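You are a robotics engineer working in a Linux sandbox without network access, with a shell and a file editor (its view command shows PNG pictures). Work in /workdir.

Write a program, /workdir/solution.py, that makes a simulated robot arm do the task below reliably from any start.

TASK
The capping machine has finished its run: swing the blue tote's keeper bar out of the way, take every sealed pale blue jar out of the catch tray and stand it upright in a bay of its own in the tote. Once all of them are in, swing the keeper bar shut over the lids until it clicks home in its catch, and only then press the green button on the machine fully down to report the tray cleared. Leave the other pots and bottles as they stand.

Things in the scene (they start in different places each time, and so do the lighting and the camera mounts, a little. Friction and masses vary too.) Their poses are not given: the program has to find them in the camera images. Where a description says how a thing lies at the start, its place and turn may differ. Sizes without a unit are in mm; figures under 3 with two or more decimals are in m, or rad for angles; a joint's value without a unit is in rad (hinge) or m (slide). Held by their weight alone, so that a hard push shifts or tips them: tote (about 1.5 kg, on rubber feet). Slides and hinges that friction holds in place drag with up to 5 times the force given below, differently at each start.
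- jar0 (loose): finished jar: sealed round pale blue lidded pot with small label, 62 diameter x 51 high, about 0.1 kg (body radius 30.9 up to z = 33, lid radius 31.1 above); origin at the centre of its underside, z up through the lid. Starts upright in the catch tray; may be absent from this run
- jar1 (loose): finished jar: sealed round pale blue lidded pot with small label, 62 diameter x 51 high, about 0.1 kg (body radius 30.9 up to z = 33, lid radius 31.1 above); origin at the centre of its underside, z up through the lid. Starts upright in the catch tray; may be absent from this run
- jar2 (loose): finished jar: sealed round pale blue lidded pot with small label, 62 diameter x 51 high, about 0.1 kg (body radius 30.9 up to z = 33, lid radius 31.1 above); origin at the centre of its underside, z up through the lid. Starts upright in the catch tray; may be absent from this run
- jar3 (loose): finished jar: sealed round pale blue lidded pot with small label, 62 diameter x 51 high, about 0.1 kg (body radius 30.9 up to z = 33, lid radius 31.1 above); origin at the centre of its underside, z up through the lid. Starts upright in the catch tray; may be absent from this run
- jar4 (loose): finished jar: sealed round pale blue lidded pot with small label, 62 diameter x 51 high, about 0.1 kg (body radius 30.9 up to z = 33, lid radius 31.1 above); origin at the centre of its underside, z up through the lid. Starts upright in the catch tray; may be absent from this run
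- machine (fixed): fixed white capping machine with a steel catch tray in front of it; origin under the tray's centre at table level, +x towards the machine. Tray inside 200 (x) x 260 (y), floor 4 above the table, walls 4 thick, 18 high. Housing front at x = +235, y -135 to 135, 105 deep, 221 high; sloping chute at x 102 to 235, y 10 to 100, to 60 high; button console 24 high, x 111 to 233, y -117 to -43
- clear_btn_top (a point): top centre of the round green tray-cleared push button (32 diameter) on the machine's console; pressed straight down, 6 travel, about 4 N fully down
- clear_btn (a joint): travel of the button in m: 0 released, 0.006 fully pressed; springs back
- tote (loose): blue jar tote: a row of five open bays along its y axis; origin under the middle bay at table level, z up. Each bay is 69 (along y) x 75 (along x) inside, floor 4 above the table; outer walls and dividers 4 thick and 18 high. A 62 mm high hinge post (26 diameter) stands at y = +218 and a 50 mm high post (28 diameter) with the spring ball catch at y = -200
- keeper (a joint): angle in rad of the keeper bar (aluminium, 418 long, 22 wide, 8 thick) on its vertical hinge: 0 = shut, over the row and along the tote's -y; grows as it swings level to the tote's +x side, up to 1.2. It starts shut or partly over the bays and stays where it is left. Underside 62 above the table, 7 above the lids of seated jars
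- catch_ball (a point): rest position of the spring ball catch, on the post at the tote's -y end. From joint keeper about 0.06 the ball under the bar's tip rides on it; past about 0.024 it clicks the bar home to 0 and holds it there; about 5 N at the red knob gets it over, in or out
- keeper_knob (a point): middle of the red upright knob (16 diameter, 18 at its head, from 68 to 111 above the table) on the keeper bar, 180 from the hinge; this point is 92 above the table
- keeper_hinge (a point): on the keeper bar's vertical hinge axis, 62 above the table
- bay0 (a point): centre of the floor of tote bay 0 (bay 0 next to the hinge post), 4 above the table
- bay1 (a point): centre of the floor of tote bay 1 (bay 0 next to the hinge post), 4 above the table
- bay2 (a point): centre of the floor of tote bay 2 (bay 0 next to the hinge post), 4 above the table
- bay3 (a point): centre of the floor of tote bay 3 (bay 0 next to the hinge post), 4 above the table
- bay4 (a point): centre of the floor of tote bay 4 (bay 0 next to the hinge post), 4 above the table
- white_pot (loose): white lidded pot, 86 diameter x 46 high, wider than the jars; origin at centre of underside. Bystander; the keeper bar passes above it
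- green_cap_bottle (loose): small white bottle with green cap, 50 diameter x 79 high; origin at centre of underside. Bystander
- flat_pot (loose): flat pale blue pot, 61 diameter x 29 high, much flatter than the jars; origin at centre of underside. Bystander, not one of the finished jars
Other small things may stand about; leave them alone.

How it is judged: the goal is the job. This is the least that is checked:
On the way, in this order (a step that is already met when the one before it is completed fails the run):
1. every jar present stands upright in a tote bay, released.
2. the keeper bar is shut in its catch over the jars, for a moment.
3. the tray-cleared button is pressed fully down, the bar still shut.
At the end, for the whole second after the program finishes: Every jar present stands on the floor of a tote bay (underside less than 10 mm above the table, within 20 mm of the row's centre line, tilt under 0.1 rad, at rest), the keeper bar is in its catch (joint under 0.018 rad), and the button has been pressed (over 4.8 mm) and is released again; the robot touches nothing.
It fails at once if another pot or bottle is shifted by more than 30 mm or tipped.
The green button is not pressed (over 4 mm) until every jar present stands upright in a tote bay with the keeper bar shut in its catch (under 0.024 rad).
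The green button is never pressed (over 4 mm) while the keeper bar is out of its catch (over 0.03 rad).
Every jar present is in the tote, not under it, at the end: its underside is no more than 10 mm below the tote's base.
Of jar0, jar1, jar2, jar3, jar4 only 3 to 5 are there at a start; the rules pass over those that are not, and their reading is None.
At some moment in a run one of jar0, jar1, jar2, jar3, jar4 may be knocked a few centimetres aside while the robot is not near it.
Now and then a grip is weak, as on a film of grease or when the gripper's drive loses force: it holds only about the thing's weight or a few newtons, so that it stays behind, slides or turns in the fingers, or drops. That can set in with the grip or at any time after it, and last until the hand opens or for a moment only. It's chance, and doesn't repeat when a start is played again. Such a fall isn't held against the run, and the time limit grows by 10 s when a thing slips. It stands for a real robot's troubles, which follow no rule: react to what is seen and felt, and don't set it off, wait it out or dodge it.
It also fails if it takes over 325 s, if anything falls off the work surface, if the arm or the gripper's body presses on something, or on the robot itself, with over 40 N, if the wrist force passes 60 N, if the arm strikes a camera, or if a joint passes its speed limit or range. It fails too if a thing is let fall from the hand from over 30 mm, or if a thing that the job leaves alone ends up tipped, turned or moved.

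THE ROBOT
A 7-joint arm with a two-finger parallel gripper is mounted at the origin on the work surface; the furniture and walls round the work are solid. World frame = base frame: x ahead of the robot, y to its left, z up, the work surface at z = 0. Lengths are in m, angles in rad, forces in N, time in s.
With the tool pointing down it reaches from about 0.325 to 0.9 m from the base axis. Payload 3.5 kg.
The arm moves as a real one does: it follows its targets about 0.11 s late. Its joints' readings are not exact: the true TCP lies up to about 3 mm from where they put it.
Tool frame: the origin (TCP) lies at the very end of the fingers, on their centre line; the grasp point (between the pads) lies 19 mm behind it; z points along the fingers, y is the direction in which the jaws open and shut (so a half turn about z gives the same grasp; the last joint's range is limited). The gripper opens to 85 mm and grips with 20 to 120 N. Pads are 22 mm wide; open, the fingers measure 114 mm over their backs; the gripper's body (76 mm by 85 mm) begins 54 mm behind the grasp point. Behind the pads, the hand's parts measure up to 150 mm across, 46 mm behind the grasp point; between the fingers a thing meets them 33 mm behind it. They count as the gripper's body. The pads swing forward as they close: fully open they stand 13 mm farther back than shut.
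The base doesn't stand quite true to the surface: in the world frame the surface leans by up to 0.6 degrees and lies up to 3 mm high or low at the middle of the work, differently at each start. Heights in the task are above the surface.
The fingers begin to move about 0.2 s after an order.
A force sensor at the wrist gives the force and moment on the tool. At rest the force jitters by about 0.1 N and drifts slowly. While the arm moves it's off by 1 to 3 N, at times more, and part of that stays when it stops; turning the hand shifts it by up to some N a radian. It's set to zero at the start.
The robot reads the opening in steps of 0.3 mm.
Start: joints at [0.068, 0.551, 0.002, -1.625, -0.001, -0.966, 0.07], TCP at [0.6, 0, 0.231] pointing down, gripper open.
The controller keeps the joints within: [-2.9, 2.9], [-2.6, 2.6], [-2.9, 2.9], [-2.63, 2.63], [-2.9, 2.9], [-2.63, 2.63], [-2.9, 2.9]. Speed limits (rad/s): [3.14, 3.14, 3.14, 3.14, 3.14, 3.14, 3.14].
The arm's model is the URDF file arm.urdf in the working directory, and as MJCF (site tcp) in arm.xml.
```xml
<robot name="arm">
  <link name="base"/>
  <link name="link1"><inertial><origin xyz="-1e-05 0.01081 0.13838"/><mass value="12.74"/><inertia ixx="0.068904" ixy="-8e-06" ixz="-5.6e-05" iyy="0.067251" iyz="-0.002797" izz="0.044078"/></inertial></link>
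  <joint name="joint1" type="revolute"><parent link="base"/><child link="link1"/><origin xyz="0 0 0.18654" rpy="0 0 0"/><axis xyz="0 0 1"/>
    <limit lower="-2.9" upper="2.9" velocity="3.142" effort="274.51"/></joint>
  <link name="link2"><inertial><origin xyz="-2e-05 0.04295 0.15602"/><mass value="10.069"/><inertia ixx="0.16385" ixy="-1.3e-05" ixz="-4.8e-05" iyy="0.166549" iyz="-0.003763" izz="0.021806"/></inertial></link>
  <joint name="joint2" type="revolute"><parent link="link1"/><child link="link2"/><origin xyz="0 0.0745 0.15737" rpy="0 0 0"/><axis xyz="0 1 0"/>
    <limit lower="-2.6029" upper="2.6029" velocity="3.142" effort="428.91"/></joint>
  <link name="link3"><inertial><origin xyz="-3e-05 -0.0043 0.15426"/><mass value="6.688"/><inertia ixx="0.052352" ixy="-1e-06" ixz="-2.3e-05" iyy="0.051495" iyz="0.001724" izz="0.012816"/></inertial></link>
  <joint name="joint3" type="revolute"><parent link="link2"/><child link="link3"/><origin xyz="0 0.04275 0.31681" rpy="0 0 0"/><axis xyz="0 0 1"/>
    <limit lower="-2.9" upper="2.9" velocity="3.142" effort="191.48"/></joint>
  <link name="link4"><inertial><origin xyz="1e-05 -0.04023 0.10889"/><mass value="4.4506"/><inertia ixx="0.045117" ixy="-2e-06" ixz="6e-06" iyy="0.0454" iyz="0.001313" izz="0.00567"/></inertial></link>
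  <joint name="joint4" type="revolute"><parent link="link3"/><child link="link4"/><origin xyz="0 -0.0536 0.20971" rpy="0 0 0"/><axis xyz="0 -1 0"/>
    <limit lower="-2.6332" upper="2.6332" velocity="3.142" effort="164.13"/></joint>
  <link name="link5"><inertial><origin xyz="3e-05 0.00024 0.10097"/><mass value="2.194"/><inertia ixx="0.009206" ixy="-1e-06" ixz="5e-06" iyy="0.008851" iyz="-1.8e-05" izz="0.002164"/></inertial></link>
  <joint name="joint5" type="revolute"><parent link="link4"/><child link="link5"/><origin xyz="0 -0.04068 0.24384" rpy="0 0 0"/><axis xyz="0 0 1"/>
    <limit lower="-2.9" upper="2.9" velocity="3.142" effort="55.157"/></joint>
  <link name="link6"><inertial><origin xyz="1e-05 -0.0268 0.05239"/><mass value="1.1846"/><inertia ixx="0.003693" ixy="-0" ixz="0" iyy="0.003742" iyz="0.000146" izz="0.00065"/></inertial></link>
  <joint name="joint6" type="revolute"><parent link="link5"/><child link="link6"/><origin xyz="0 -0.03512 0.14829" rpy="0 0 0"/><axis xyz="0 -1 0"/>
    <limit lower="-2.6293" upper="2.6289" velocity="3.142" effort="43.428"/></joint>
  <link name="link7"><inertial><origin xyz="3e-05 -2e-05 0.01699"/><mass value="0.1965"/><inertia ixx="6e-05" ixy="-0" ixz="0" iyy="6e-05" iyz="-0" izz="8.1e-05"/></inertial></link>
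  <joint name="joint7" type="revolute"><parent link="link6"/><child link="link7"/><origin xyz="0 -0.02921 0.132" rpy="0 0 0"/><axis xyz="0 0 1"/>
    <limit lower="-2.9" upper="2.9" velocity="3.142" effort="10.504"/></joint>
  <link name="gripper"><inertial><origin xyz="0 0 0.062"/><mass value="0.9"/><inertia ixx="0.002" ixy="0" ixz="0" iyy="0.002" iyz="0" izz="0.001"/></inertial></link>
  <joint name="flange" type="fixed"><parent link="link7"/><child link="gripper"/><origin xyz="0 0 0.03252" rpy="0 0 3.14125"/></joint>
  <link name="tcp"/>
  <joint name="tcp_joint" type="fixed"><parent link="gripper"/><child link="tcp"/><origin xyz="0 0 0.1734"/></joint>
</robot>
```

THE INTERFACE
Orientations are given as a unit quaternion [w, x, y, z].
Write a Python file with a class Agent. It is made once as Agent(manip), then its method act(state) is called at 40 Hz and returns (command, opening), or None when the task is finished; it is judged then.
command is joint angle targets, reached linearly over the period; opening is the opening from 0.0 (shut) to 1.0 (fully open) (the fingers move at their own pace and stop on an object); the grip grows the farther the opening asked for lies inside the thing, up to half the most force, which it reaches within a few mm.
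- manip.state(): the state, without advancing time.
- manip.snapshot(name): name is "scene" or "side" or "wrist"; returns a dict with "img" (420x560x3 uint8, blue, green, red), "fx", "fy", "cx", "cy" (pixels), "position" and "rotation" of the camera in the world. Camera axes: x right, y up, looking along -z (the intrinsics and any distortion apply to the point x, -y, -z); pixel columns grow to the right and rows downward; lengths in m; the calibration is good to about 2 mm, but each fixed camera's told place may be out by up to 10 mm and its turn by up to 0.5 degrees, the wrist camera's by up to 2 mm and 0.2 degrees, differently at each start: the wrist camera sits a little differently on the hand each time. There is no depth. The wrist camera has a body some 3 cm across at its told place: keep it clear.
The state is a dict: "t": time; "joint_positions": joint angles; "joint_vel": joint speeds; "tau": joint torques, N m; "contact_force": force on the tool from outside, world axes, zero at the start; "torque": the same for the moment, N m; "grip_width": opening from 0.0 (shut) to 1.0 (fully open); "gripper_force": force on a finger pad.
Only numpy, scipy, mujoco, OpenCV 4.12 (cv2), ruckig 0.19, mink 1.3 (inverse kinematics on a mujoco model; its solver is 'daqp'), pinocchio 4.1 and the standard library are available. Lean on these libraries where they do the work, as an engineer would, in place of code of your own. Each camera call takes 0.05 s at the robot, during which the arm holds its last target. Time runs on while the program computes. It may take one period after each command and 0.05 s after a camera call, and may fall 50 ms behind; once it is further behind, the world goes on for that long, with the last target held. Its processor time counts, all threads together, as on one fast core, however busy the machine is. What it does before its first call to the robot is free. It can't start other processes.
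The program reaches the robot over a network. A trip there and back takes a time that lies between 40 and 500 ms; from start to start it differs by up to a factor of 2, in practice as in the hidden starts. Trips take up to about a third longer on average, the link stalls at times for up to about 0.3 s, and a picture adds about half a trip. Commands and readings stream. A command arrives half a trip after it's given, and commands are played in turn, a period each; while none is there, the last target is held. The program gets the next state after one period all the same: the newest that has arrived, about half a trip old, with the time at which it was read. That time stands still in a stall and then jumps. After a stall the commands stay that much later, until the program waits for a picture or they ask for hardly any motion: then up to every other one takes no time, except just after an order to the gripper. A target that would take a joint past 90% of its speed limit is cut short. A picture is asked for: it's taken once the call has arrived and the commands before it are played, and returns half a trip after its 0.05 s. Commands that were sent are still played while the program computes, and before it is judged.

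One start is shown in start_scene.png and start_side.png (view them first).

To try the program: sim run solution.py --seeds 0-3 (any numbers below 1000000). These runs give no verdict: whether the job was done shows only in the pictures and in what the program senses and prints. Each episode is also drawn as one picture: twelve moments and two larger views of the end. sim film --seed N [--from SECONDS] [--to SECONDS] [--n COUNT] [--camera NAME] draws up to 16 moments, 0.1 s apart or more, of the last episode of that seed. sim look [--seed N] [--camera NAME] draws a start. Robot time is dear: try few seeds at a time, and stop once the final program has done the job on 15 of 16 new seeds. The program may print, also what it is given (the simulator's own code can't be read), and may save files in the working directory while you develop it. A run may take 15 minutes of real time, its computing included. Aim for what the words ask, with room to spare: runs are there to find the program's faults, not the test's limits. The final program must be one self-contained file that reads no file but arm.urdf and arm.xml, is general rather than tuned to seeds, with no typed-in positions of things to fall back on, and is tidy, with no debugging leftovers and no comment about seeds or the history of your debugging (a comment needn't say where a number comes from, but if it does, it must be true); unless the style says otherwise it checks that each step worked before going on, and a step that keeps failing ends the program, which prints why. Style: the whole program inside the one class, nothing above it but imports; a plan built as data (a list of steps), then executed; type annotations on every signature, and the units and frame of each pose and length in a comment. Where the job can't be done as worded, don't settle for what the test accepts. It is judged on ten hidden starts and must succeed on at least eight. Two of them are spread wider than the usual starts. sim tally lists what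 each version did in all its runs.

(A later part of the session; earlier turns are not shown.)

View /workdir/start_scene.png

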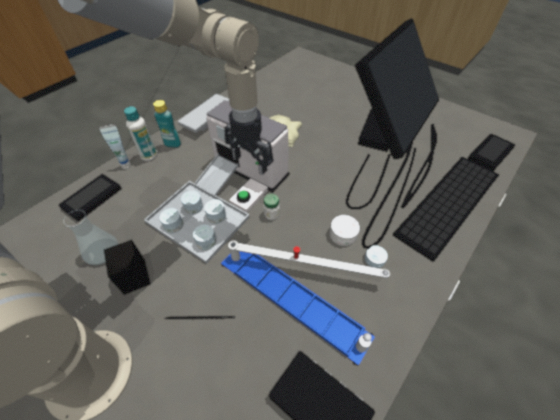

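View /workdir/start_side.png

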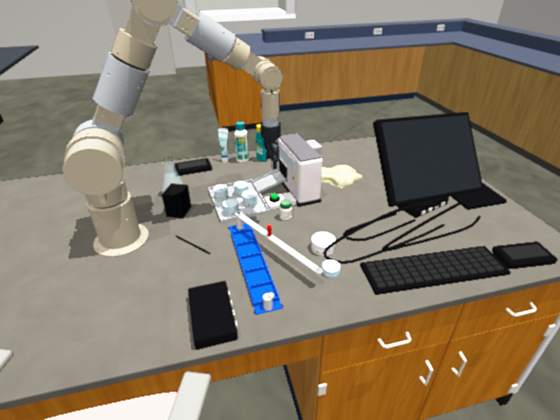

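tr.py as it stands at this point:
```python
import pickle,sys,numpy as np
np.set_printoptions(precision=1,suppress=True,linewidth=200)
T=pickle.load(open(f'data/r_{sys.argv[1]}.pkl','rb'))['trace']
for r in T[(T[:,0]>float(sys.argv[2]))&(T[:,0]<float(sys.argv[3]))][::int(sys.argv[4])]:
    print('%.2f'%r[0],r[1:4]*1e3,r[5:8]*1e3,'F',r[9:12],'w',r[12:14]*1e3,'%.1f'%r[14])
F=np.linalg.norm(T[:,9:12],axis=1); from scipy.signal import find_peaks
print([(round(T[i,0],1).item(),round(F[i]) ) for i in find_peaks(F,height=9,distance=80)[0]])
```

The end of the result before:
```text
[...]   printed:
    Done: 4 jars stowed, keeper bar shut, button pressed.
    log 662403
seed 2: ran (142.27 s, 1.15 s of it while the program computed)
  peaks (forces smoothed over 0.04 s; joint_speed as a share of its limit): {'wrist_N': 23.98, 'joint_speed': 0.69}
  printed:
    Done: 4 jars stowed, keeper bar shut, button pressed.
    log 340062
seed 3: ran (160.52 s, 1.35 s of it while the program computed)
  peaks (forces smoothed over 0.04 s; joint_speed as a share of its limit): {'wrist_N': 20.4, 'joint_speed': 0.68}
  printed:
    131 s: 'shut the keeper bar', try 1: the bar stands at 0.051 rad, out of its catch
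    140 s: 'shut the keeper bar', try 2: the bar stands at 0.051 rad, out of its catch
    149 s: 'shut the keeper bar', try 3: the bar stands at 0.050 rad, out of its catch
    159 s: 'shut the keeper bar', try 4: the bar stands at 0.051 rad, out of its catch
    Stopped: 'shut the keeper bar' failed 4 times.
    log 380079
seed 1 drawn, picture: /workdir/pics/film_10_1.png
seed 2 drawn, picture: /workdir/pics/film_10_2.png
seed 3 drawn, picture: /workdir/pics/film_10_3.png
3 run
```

```bash
cd /workdir; grep -h -e KEEPER -e FEEL -e _measure_tote -e _press data/r_380079.log data/r_340062.log;  python3 tr.py 380079 125.5 129 5; python3 tr.py 662403 126 143 8
```

View /workdir/pics/film_10_1.png

```text
   2.7 KEEPER 0.4217 mount [0. 0. 0. 0. 0. 0. 0. 0.]
   2.7 _measure_tote #2 1 [ 507.3 -276.4    0.   -68.5    0.     0. ] d [1.4 0.1 0. ] sup 0.90 cpu 0.02
   2.7 KEEPER 0.4140 mount [0. 0. 0. 0. 0. 0. 0. 0.]
  10.8 _measure_tote #6 5 [ 508.5 -277.2   -3.7  -58.9   -0.7    3.5] d [ 1.3 -0.8 -3.7] sup 0.90 cpu 0.23
  10.8 KEEPER 0.4126 mount [-1.4 -0.9 -0.  -1.8  3.8 -8.5  1.6 -3.4]
  19.8 KEEPER 0.4181 mount [-1.4 -0.9 -0.  -1.8  3.8 -8.5  1.6 -3.4]
  26.7 _measure_tote #14 1 [ 508.4 -277.4   -3.7  -60.3   -0.7    3.5] d [-0.1 -0.2  0. ] sup 0.96 cpu 0.03
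  26.7 KEEPER 1.0186 mount [-1.4 -0.9 -0.  -1.8  3.8 -8.5  1.6 -3.4]
  47.1 FEEL above lowest 11.5 F [-0.5 -0.1  2.6] took 2.8
  67.5 FEEL above lowest 10.0 F [0.3 0.7 3.5] took 3.0
  88.3 FEEL above lowest 8.9 F [-0.4 -0.   3. ] took 3.2
 108.4 FEEL above lowest 9.6 F [-0.3 -0.2  2.8] took 3.0
 112.1 _measure_tote #27 1 [ 508.3 -277.4   -3.7  -61.    -0.7    3.5] d [-0.1 -0.   0. ] sup 0.84 cpu 0.05
 112.1 KEEPER 1.0195 mount [-1.4 -0.9 -0.  -1.8  3.8 -8.5  1.6 -3.4]
 121.1 KEEPER 1.0209 mount [-1.4 -0.9 -0.  -1.8  3.8 -8.5  1.6 -3.4]
 130.8 _measure_tote #32 1 [ 501.4 -277.4   -3.7  -56.    -0.7    3.5] d [-6.9  0.   0. ] sup 0.99 cpu 0.04
 130.8 KEEPER 0.0509 mount [-1.4 -0.9 -0.  -1.8  3.8 -8.5  1.6 -3.4]
 133.1 KEEPER 0.0506 mount [-1.4 -0.9 -0.  -1.8  3.8 -8.5  1.6 -3.4]
 140.0 _measure_tote #34 1 [ 494.2 -277.8   -3.7  -52.4   -0.7    3.5] d [-7.2 -0.4  0. ] sup 0.98 cpu 0.04
 140.0 KEEPER 0.0505 mount [-1.4 -0.9 -0.  -1.8  3.8 -8.5  1.6 -3.4]
 142.3 KEEPER 0.0503 mount [-1.4 -0.9 -0.  -1.8  3.8 -8.5  1.6 -3.4]
 149.3 _measure_tote #36 1 [ 487.  -278.3   -3.7  -48.9   -0.7    3.5] d [-7.2 -0.5  0. ] sup 0.98 cpu 0.04
 149.3 KEEPER 0.0497 mount [-1.4 -0.9 -0.  -1.8  3.8 -8.5  1.6 -3.4]
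 151.7 KEEPER 0.0504 mount [-1.4 -0.9 -0.  -1.8  3.8 -8.5  1.6 -3.4]
 158.6 _measure_tote #38 1 [ 480.2 -278.8   -3.7  -45.4   -0.7    3.5] d [-6.7 -0.6  0. ] sup 0.98 cpu 0.02
 158.6 KEEPER 0.0505 mount [-1.4 -0.9 -0.  -1.8  3.8 -8.5  1.6 -3.4]
   2.3 KEEPER 0.2950 mount [0. 0. 0. 0. 0. 0. 0. 0.]
   2.3 _measure_tote #2 1 [ 499.3 -164.7    0.   -86.3    0.     0. ] d [1.3 0.4 0. ] sup 0.85 cpu 0.03
   2.3 KEEPER 0.2871 mount [0. 0. 0. 0. 0. 0. 0. 0.]
  10.3 _measure_tote #6 5 [ 500.9 -164.    -3.2  -76.5   -1.3    9.4] d [ 1.6  0.8 -3.2] sup 0.86 cpu 0.16
  10.3 KEEPER 0.2877 mount [-0.9 -0.6 -0.   1.7  6.2 -9.1  2.4  0.8]
  18.6 KEEPER 0.2990 mount [-0.9 -0.6 -0.   1.7  6.2 -9.1  2.4  0.8]
  25.8 _measure_tote #14 1 [ 500.5 -164.6   -3.2  -77.9   -1.3    9.4] d [-0.4 -0.6  0. ] sup 0.95 cpu 0.04
  25.8 KEEPER 1.0251 mount [-0.9 -0.6 -0.   1.7  6.2 -9.1  2.4  0.8]
  45.7 FEEL above lowest 11.7 F [-0.5  0.4  5.8] took 2.6
  69.3 FEEL above lowest 10.8 F [-0.8 -0.1  4.1] took 2.6
  88.0 FEEL above lowest 10.3 F [-0.5  1.   6.9] took 2.7
 106.8 FEEL above lowest 9.2 F [-0.6  0.4  5.8] took 2.8
 110.4 _measure_tote #27 1 [ 500.5 -163.    -3.2  -78.5   -1.3    9.4] d [0.  1.6 0. ] sup 0.80 cpu 0.04
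 110.4 KEEPER 1.0183 mount [-0.9 -0.6 -0.   1.7  6.2 -9.1  2.4  0.8]
 118.1 KEEPER 1.0156 mount [-0.9 -0.6 -0.   1.7  6.2 -9.1  2.4  0.8]
 133.4 _measure_tote #32 1 [ 501.  -164.8   -3.2  -77.3   -1.3    9.4] d [ 0.5 -1.8  0. ] sup 0.91 cpu 0.04
 133.4 KEEPER -0.0056 mount [-0.9 -0.6 -0.   1.7  6.2 -9.1  2.4  0.8]
 135.3 _press_button #33 1 [611.9 165.8  45.9   0.    0.    0. ] d [-0.9  0.5  0. ] sup 1.00 cpu 0.02
 139.4 FEEL above lowest 12.0 F [-2.8  0.6 10.1] took 2.2
125.52 [ 536.1 -239.5   80.5] [ 555.  -237.7   81.4] F [ 1.8  1.2 -0.3] w [19.5 19.3] 0.4
125.64 [ 530.2 -239.9   80.5] [ 545.1 -239.3   81.5] F [ 0.4  0.3 -0.9] w [19.5 19.3] 0.4
125.77 [ 528.6 -239.9   80.5] [ 536.  -240.3   81.7] F [ 1.4  0.5 -0.6] w [19.5 19.3] 0.3
125.89 [ 528.5 -239.9   80.5] [ 530.7 -240.7   81.6] F [0.8 0.4 0.6] w [19.5 19.3] 0.3
126.02 [ 527.7 -240.    80.5] [ 529.3 -240.4   81.1] F [ 1.  -0.3 -0. ] w [19.5 19.3] 0.3
126.14 [ 525.4 -240.    80.5] [ 529.  -240.4   81. ] F [0.9 0.  0.2] w [19.5 19.3] 0.3
126.27 [ 522.1 -240.1   80.4] [ 527.7 -240.1   80.4] F [ 1.2 -0.6 -0. ] w [19.5 19.3] 0.3
126.39 [ 518.8 -240.1   80.4] [ 524.9 -240.1   80.2] F [ 1.  -1.   0.1] w [19.5 19.3] 0.3
126.52 [ 515.4 -240.    80.4] [ 521.4 -240.1   80.3] F [ 0.6  0.2 -1.2] w [19.5 19.3] 0.3
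126.64 [ 512.  -239.8   80.4] [ 518.2 -240.1   80.4] F [ 0.7 -0.1 -0.7] w [19.5 19.3] 0.8
126.77 [ 509.  -239.6   80.4] [ 517.1 -240.    80.6] F [ 6.8  0.8 -4.1] w [19.5 19.3] 3.1
126.89 [ 507.3 -239.5   80.4] [ 515.1 -239.9   81. ] F [ 8.   1.4 -3.6] w [19.5 19.3] 3.6
127.02 [ 507.  -239.5   80.4] [ 510.7 -239.8   80.6] F [ 4.9 -0.3 -5.6] w [19.5 19.3] 2.6
127.14 [ 507.  -239.5   80.4] [ 509.4 -239.7   80.7] F [ 6.2  0.6 -4.4] w [19.5 19.3] 3.0
127.27 [ 507.  -239.5   80.4] [ 509.3 -239.7   80.8] F [ 6.5  0.3 -4.2] w [19.5 19.3] 3.1
127.39 [ 507.  -239.5   80.4] [ 509.3 -239.7   80.8] F [ 6.3  0.4 -4.2] w [19.5 19.3] 3.1
127.52 [ 507.  -239.5   80.4] [ 509.3 -239.7   80.8] F [ 6.3  0.4 -4.2] w [19.5 19.3] 3.1
127.64 [ 507.  -239.5   80.4] [ 509.3 -239.7   80.8] F [ 6.2  0.4 -4.1] w [19.5 19.3] 3.1
127.77 [ 507.  -239.5   80.4] [ 509.3 -239.7   80.8] F [ 6.3  0.3 -4.1] w [19.5 19.3] 3.1
127.89 [ 507.  -239.5   80.4] [ 509.3 -239.7   80.8] F [ 6.3  0.4 -4.1] w [50.  19.3] 3.1
128.02 [ 507.  -239.5   80.4] [ 509.3 -239.7   80.8] F [ 6.3  0.3 -4.3] w [50.  19.3] 3.1
128.14 [ 507.  -239.5   80.4] [ 507.7 -239.5   80.7] F [-0.   0.3  0.7] w [50.  24.1] 0.0
128.27 [ 507.  -239.5   80.4] [ 506.1 -239.3   80.4] F [-0.   0.3 -0.3] w [50.  42.8] 0.0
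128.39 [ 507.  -239.5   81.9] [ 506.1 -239.5   80.4] F [ 0.1  0.1 -0.2] w [50.  49.9] 0.0
128.52 [ 507.  -239.5   95.6] [ 506.2 -239.4   80.5] F [-0.3  0.3 -0.2] w [50.  49.9] 0.0
128.64 [ 507.  -239.5  118.2] [ 504.7 -238.8   82.1] F [-0.2  0.6 -1.8] w [50.  49.9] 0.0
128.77 [ 507.  -239.5  133.1] [ 504.9 -239.    97.3] F [-0.   0.4 -2.2] w [50.  49.9] 0.0
128.88 [ 507.  -239.5  135. ] [ 506.9 -239.8  119.8] F [1.7 2.  0. ] w [50.  49.9] 0.0
[(35.0, 18), (37.5, 17), (47.4, 14), (56.2, 11), (58.9, 11), (67.8, 17), (88.5, 18), (97.3, 9), (100.2, 9), (108.7, 21), (145.3, 9), (154.7, 9)]
126.02 [ 521.  -134.    84.2] [ 527.6 -133.8   85.9] F [10.1  3.3  2.6] w [19.5 19.7] 5.2
126.22 [ 520.6 -134.    84.2] [ 527.6 -133.8   85.9] F [10.1  3.4  2.7] w [19.5 19.7] 5.2
126.42 [ 519.3 -133.9   84.2] [ 527.4 -133.8   85.9] F [9.8 3.2 2.7] w [19.5 19.7] 5.2
126.62 [ 519.2 -133.9   84.2] [ 523.2 -134.    84.9] F [6.3 1.5 2.3] w [19.5 19.7] 4.4
126.82 [ 519.2 -133.9   84.2] [ 523.  -133.9   85.1] F [ 6.6  1.  -0.6] w [19.5 19.7] 3.6
127.02 [ 519.2 -133.9   84.2] [ 523.1 -133.9   85.1] F [ 6.7  1.1 -0.6] w [19.5 19.7] 3.6
127.22 [ 519.2 -133.9   84.2] [ 523.1 -133.9   85.1] F [ 6.8  1.2 -0.5] w [19.5 19.7] 3.6
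127.42 [ 519.2 -133.9   84.2] [ 523.1 -133.9   85.1] F [ 6.7  1.2 -0.6] w [19.5 19.7] 3.6
127.62 [ 519.2 -133.9   84.2] [ 523.1 -133.9   85.1] F [ 6.7  1.3 -0.6] w [19.5 19.7] 3.6
127.82 [ 519.2 -133.9   84.2] [ 523.1 -133.9   85.1] F [ 6.7  1.1 -0.6] w [19.5 19.7] 3.6
128.02 [ 519.2 -133.9   84.2] [ 523.1 -133.9   85.1] F [ 6.7  1.3 -0.6] w [19.5 19.7] 3.6
128.22 [ 519.2 -133.9   84.2] [ 523.1 -133.9   85.1] F [ 6.8  1.3 -0.7] w [19.5 19.7] 3.6
128.42 [ 519.2 -133.9   84.2] [ 523.1 -133.9   85.1] F [ 6.7  1.3 -0.6] w [19.5 19.7] 3.6
128.62 [ 519.2 -133.9   84.2] [ 523.1 -133.9   85.1] F [ 6.8  1.3 -0.7] w [19.5 19.7] 3.6
128.82 [ 519.2 -133.9   84.2] [ 523.1 -133.9   85.1] F [ 6.7  1.2 -0.7] w [19.5 19.7] 3.6
129.02 [ 519.2 -133.9   84.2] [ 523.1 -133.9   85.1] F [ 6.7  1.2 -0.7] w [19.5 19.7] 3.6
129.21 [ 519.2 -133.9   84.2] [ 523.1 -133.9   85.1] F [ 6.8  1.3 -0.7] w [19.5 19.7] 3.6
129.42 [ 519.2 -133.9   84.2] [ 523.1 -133.9   85.1] F [ 6.8  1.3 -0.8] w [19.5 19.7] 3.6
129.61 [ 519.2 -133.9   84.2] [ 523.1 -133.9   85.1] F [ 6.7  1.3 -0.6] w [19.5 19.7] 3.6
129.82 [ 519.2 -133.9   84.2] [ 523.1 -133.9   85.1] F [ 6.7  1.3 -0.7] w [19.5 19.7] 3.6
130.02 [ 519.2 -133.9   84.2] [ 523.1 -133.9   85.1] F [ 6.6  1.2 -0.7] w [19.5 19.7] 3.6
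130.21 [ 519.2 -133.9   84.2] [ 523.1 -133.9   85.1] F [ 6.8  1.3 -0.7] w [19.5 19.7] 3.6
130.42 [ 519.2 -133.9   84.2] [ 523.1 -133.9   85.1] F [ 6.8  1.1 -0.7] w [19.5 19.7] 3.6
130.62 [ 519.2 -133.9   84.2] [ 523.1 -133.9   85.1] F [ 6.7  1.3 -0.7] w [50.  19.7] 3.6
130.82 [ 519.2 -133.9   84.2] [ 523.1 -133.9   85.1] F [ 6.7  1.3 -0.7] w [50.  19.7] 3.6
131.02 [ 519.2 -133.9   84.2] [ 518.7 -134.    84.4] F [-0.5  0.4  0.3] w [50. 39.] 0.0
131.22 [ 519.2 -133.9   87. ] [ 518.7 -133.9   84.3] F [-0.7  0.3 -0.1] w [50.  49.9] 0.0
131.42 [ 519.2 -133.9  116.5] [ 518.2 -133.7   84.4] F [-0.   0.8 -0.5] w [50.  49.9] 0.0
131.62 [ 519.2 -133.9  134.9] [ 517.8 -133.7  105.2] F [-0.5  0.9 -0.7] w [50.  49.9] 0.0
131.82 [ 519.2 -134.2  137.8] [ 520.6 -134.4  134.7] F [-0.7  0.4  1.6] w [85.  49.9] 0.0
132.02 [ 519.5 -136.4  163. ] [ 518.2 -133.9  135.4] F [-0.8  0.1 -0.2] w [85.  49.9] 0.0
132.22 [ 519.8 -139.8  203. ] [ 517.3 -135.   150.6] F [ 1.1  0.9 -0.7] w [85.  75.7] 0.0
132.42 [ 520.2 -143.3  243.3] [ 518.7 -138.4  189.3] F [-0.6 -1.4  1. ] w [85.  84.9] 0.0
132.62 [ 520.5 -146.7  283.6] [ 519.1 -141.9  230. ] F [-0.8 -1.8  0.1] w [85.  84.9] 0.0
132.81 [ 520.9 -150.2  323.4] [ 519.3 -145.3  268.6] F [-0.5 -0.7 -0.5] w [85.  84.9] 0.0
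133.01 [ 521.1 -152.3  347.7] [ 519.6 -148.7  308.9] F [-1.5 -0.4  0. ] w [85.  84.9] 0.0
133.22 [ 521.1 -152.5  350.1] [ 520.6 -151.8  342.4] F [0.5 0.  1.6] w [85.  84.9] 0.0
133.42 [ 521.1 -152.5  350.1] [ 520.2 -152.3  349.4] F [ 0.   0.2 -0. ] w [85.  84.9] 0.0
134.04 [ 521.9 -151.   349.1] [ 521.  -152.6  350.1] F [-0.   0.2 -0.2] w [85.  84.9] 0.0
134.24 [ 538.4 -119.1  325.6] [ 521.1 -152.4  350. ] F [-0.6 -0.5 -0.1] w [85.  84.9] 0.0
134.44 [573.1 -52.  276.4] [ 532.  -134.9  337.6] F [-0.6 -1.7  0.5] w [85.  84.9] 0.0
134.64 [609.2  18.  225.1] [562.9 -75.  293.4] F [-1.4  1.6  0.5] w [85.  84.9] 0.0
134.84 [645.2  87.7 174. ] [598.1  -4.4 240.4] F [-1.2  3.3  0.1] w [85.  84.9] 0.0
135.04 [669.4 134.5 139.7] [634.1  65.8 188.2] F [ 2.3  3.1 -1. ] w [85.  84.9] 0.0
135.24 [672.7 140.9 135. ] [662.1 125.7 142.3] F [-0.1 -1.7 -0.6] w [85.  84.9] 0.0
135.44 [672.7 140.9 135. ] [670.4 141.9 129.9] F [-1.   0.6 -0.4] w [85.  84.9] 0.0
135.64 [672.7 140.9 135. ] [672.5 141.1 134.9] F [-0.   0.4  0.2] w [85.  84.9] 0.0
136.08 [672.7 140.9 135. ] [672.8 140.6 135.4] F [-0.4  0.1 -0.1] w [ 0.  84.9] 0.0
136.28 [672.7 140.9 135. ] [672.9 140.5 135.4] F [-0.2  0.2 -0. ] w [ 0.  78.4] 0.0
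136.47 [672.7 140.9 135. ] [672.8 140.5 135.2] F [-0.5  0.2  0. ] w [ 0.  51.2] 0.0
136.68 [672.7 140.9 135. ] [672.7 140.7 135.1] F [-0.5  0.3 -0. ] w [ 0.  18.7] 0.0
136.88 [672.7 140.9 134.1] [672.7 140.9 135. ] F [-0.5  0.3 -0.1] w [0. 0.] 0.0
137.08 [672.5 141.  114.1] [672.9 140.9 134.9] F [-0.5  0.3  0.2] w [0. 0.] 0.0
137.28 [672.  141.4  76.2] [674.3 141.4 124.1] F [0.8 0.  2.2] w [0. 0.] 0.0
137.48 [671.8 141.5  56.7] [671.7 141.2  86.1] F [ 0.5  0.8 -0.1] w [0. 0.] 0.0
137.68 [671.8 141.6  55.9] [670.2 141.1  57.5] F [-0.5 -1.3 -0.8] w [0. 0.] 0.0
137.88 [671.8 141.6  55.9] [672.1 141.7  56.1] F [-0.1  0.3  0.4] w [0. 0.] 0.0
138.08 [671.8 141.6  54.4] [672.2 141.8  56.4] F [-0.4  0.1 -0.1] w [0. 0.] 0.0
138.28 [671.8 141.6  53.7] [672.3 141.8  55.7] F [-0.5  0.4  0.8] w [0. 0.] 0.0
138.48 [671.8 141.6  52.5] [672.  141.7  54.5] F [-0.4 -0.   0.2] w [0. 0.] 0.0
138.68 [671.8 141.6  50.6] [671.7 141.6  52.6] F [-0.4  0.1 -0.3] w [0. 0.] 0.0
138.88 [671.8 141.6  49.3] [671.9 141.6  51.3] F [-0.2 -0.  -0.3] w [0. 0.] 0.0
139.07 [671.8 141.6  48. ] [671.9 141.5  50. ] F [-0.6 -0.2  0.4] w [0. 0.] 0.0
139.28 [671.8 141.6  46. ] [671.7 141.5  48. ] F [-0.3  0.6  0.1] w [0. 0.] 0.0
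139.48 [671.8 141.6  44.6] [671.9 141.6  46.6] F [-0.6  0.   0.5] w [0. 0.] 0.0
139.68 [671.8 141.6  43.5] [671.9 141.5  45.5] F [-0.9  0.8  1.7] w [0. 0.] 0.7
139.88 [671.8 141.6  41.9] [671.9 141.5  43.9] F [-0.5  0.7  2.1] w [0. 0.] 1.1
140.07 [671.8 141.6  40.4] [671.8 141.5  42.4] F [-1.1  0.3  2.9] w [0. 0.] 1.4
140.28 [671.8 141.6  39.1] [671.9 141.5  41.1] F [-0.9  0.7  3.3] w [0. 0.] 1.7
140.48 [671.8 141.6  38.3] [671.9 141.5  40.2] F [-2.8  0.8 10.7] w [0. 0.] 5.3
140.68 [671.8 141.6  38.3] [671.9 141.5  40.1] F [-4.7  1.1 16.9] w [0. 0.] 8.4
140.88 [671.8 141.6  38.5] [671.9 141.5  40.1] F [-4.6  1.1 16.9] w [0. 0.] 8.4
141.08 [671.8 141.6  59.1] [671.9 141.5  40.1] F [-4.7  1.2 16.9] w [0. 0.] 8.3
141.28 [671.8 141.6 109.9] [670.6 141.2  45.8] F [ 0.9  0.9 -0.6] w [ 0. -0.] 0.5
141.47 [671.8 141.6 134.5] [670.9 141.1  91. ] F [ 0.8 -1.5  1.3] w [0. 0.] 0.0
141.68 [671.8 141.6 135. ] [673.2 141.7 133.1] F [-0.1  0.9  1.2] w [0. 0.] 0.0
141.88 [671.8 141.6 135. ] [671.  141.2 133.9] F [-0.2  0.2  0.2] w [0. 0.] 0.0
[(34.9, 13), (37.0, 13), (47.7, 17), (56.6, 10), (58.7, 10), (67.7, 20), (76.3, 11), (79.0, 10), (87.4, 21), (95.6, 10), (97.7, 10), (106.6, 22), (124.2, 11), (126.3, 11), (140.7, 18)]
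```

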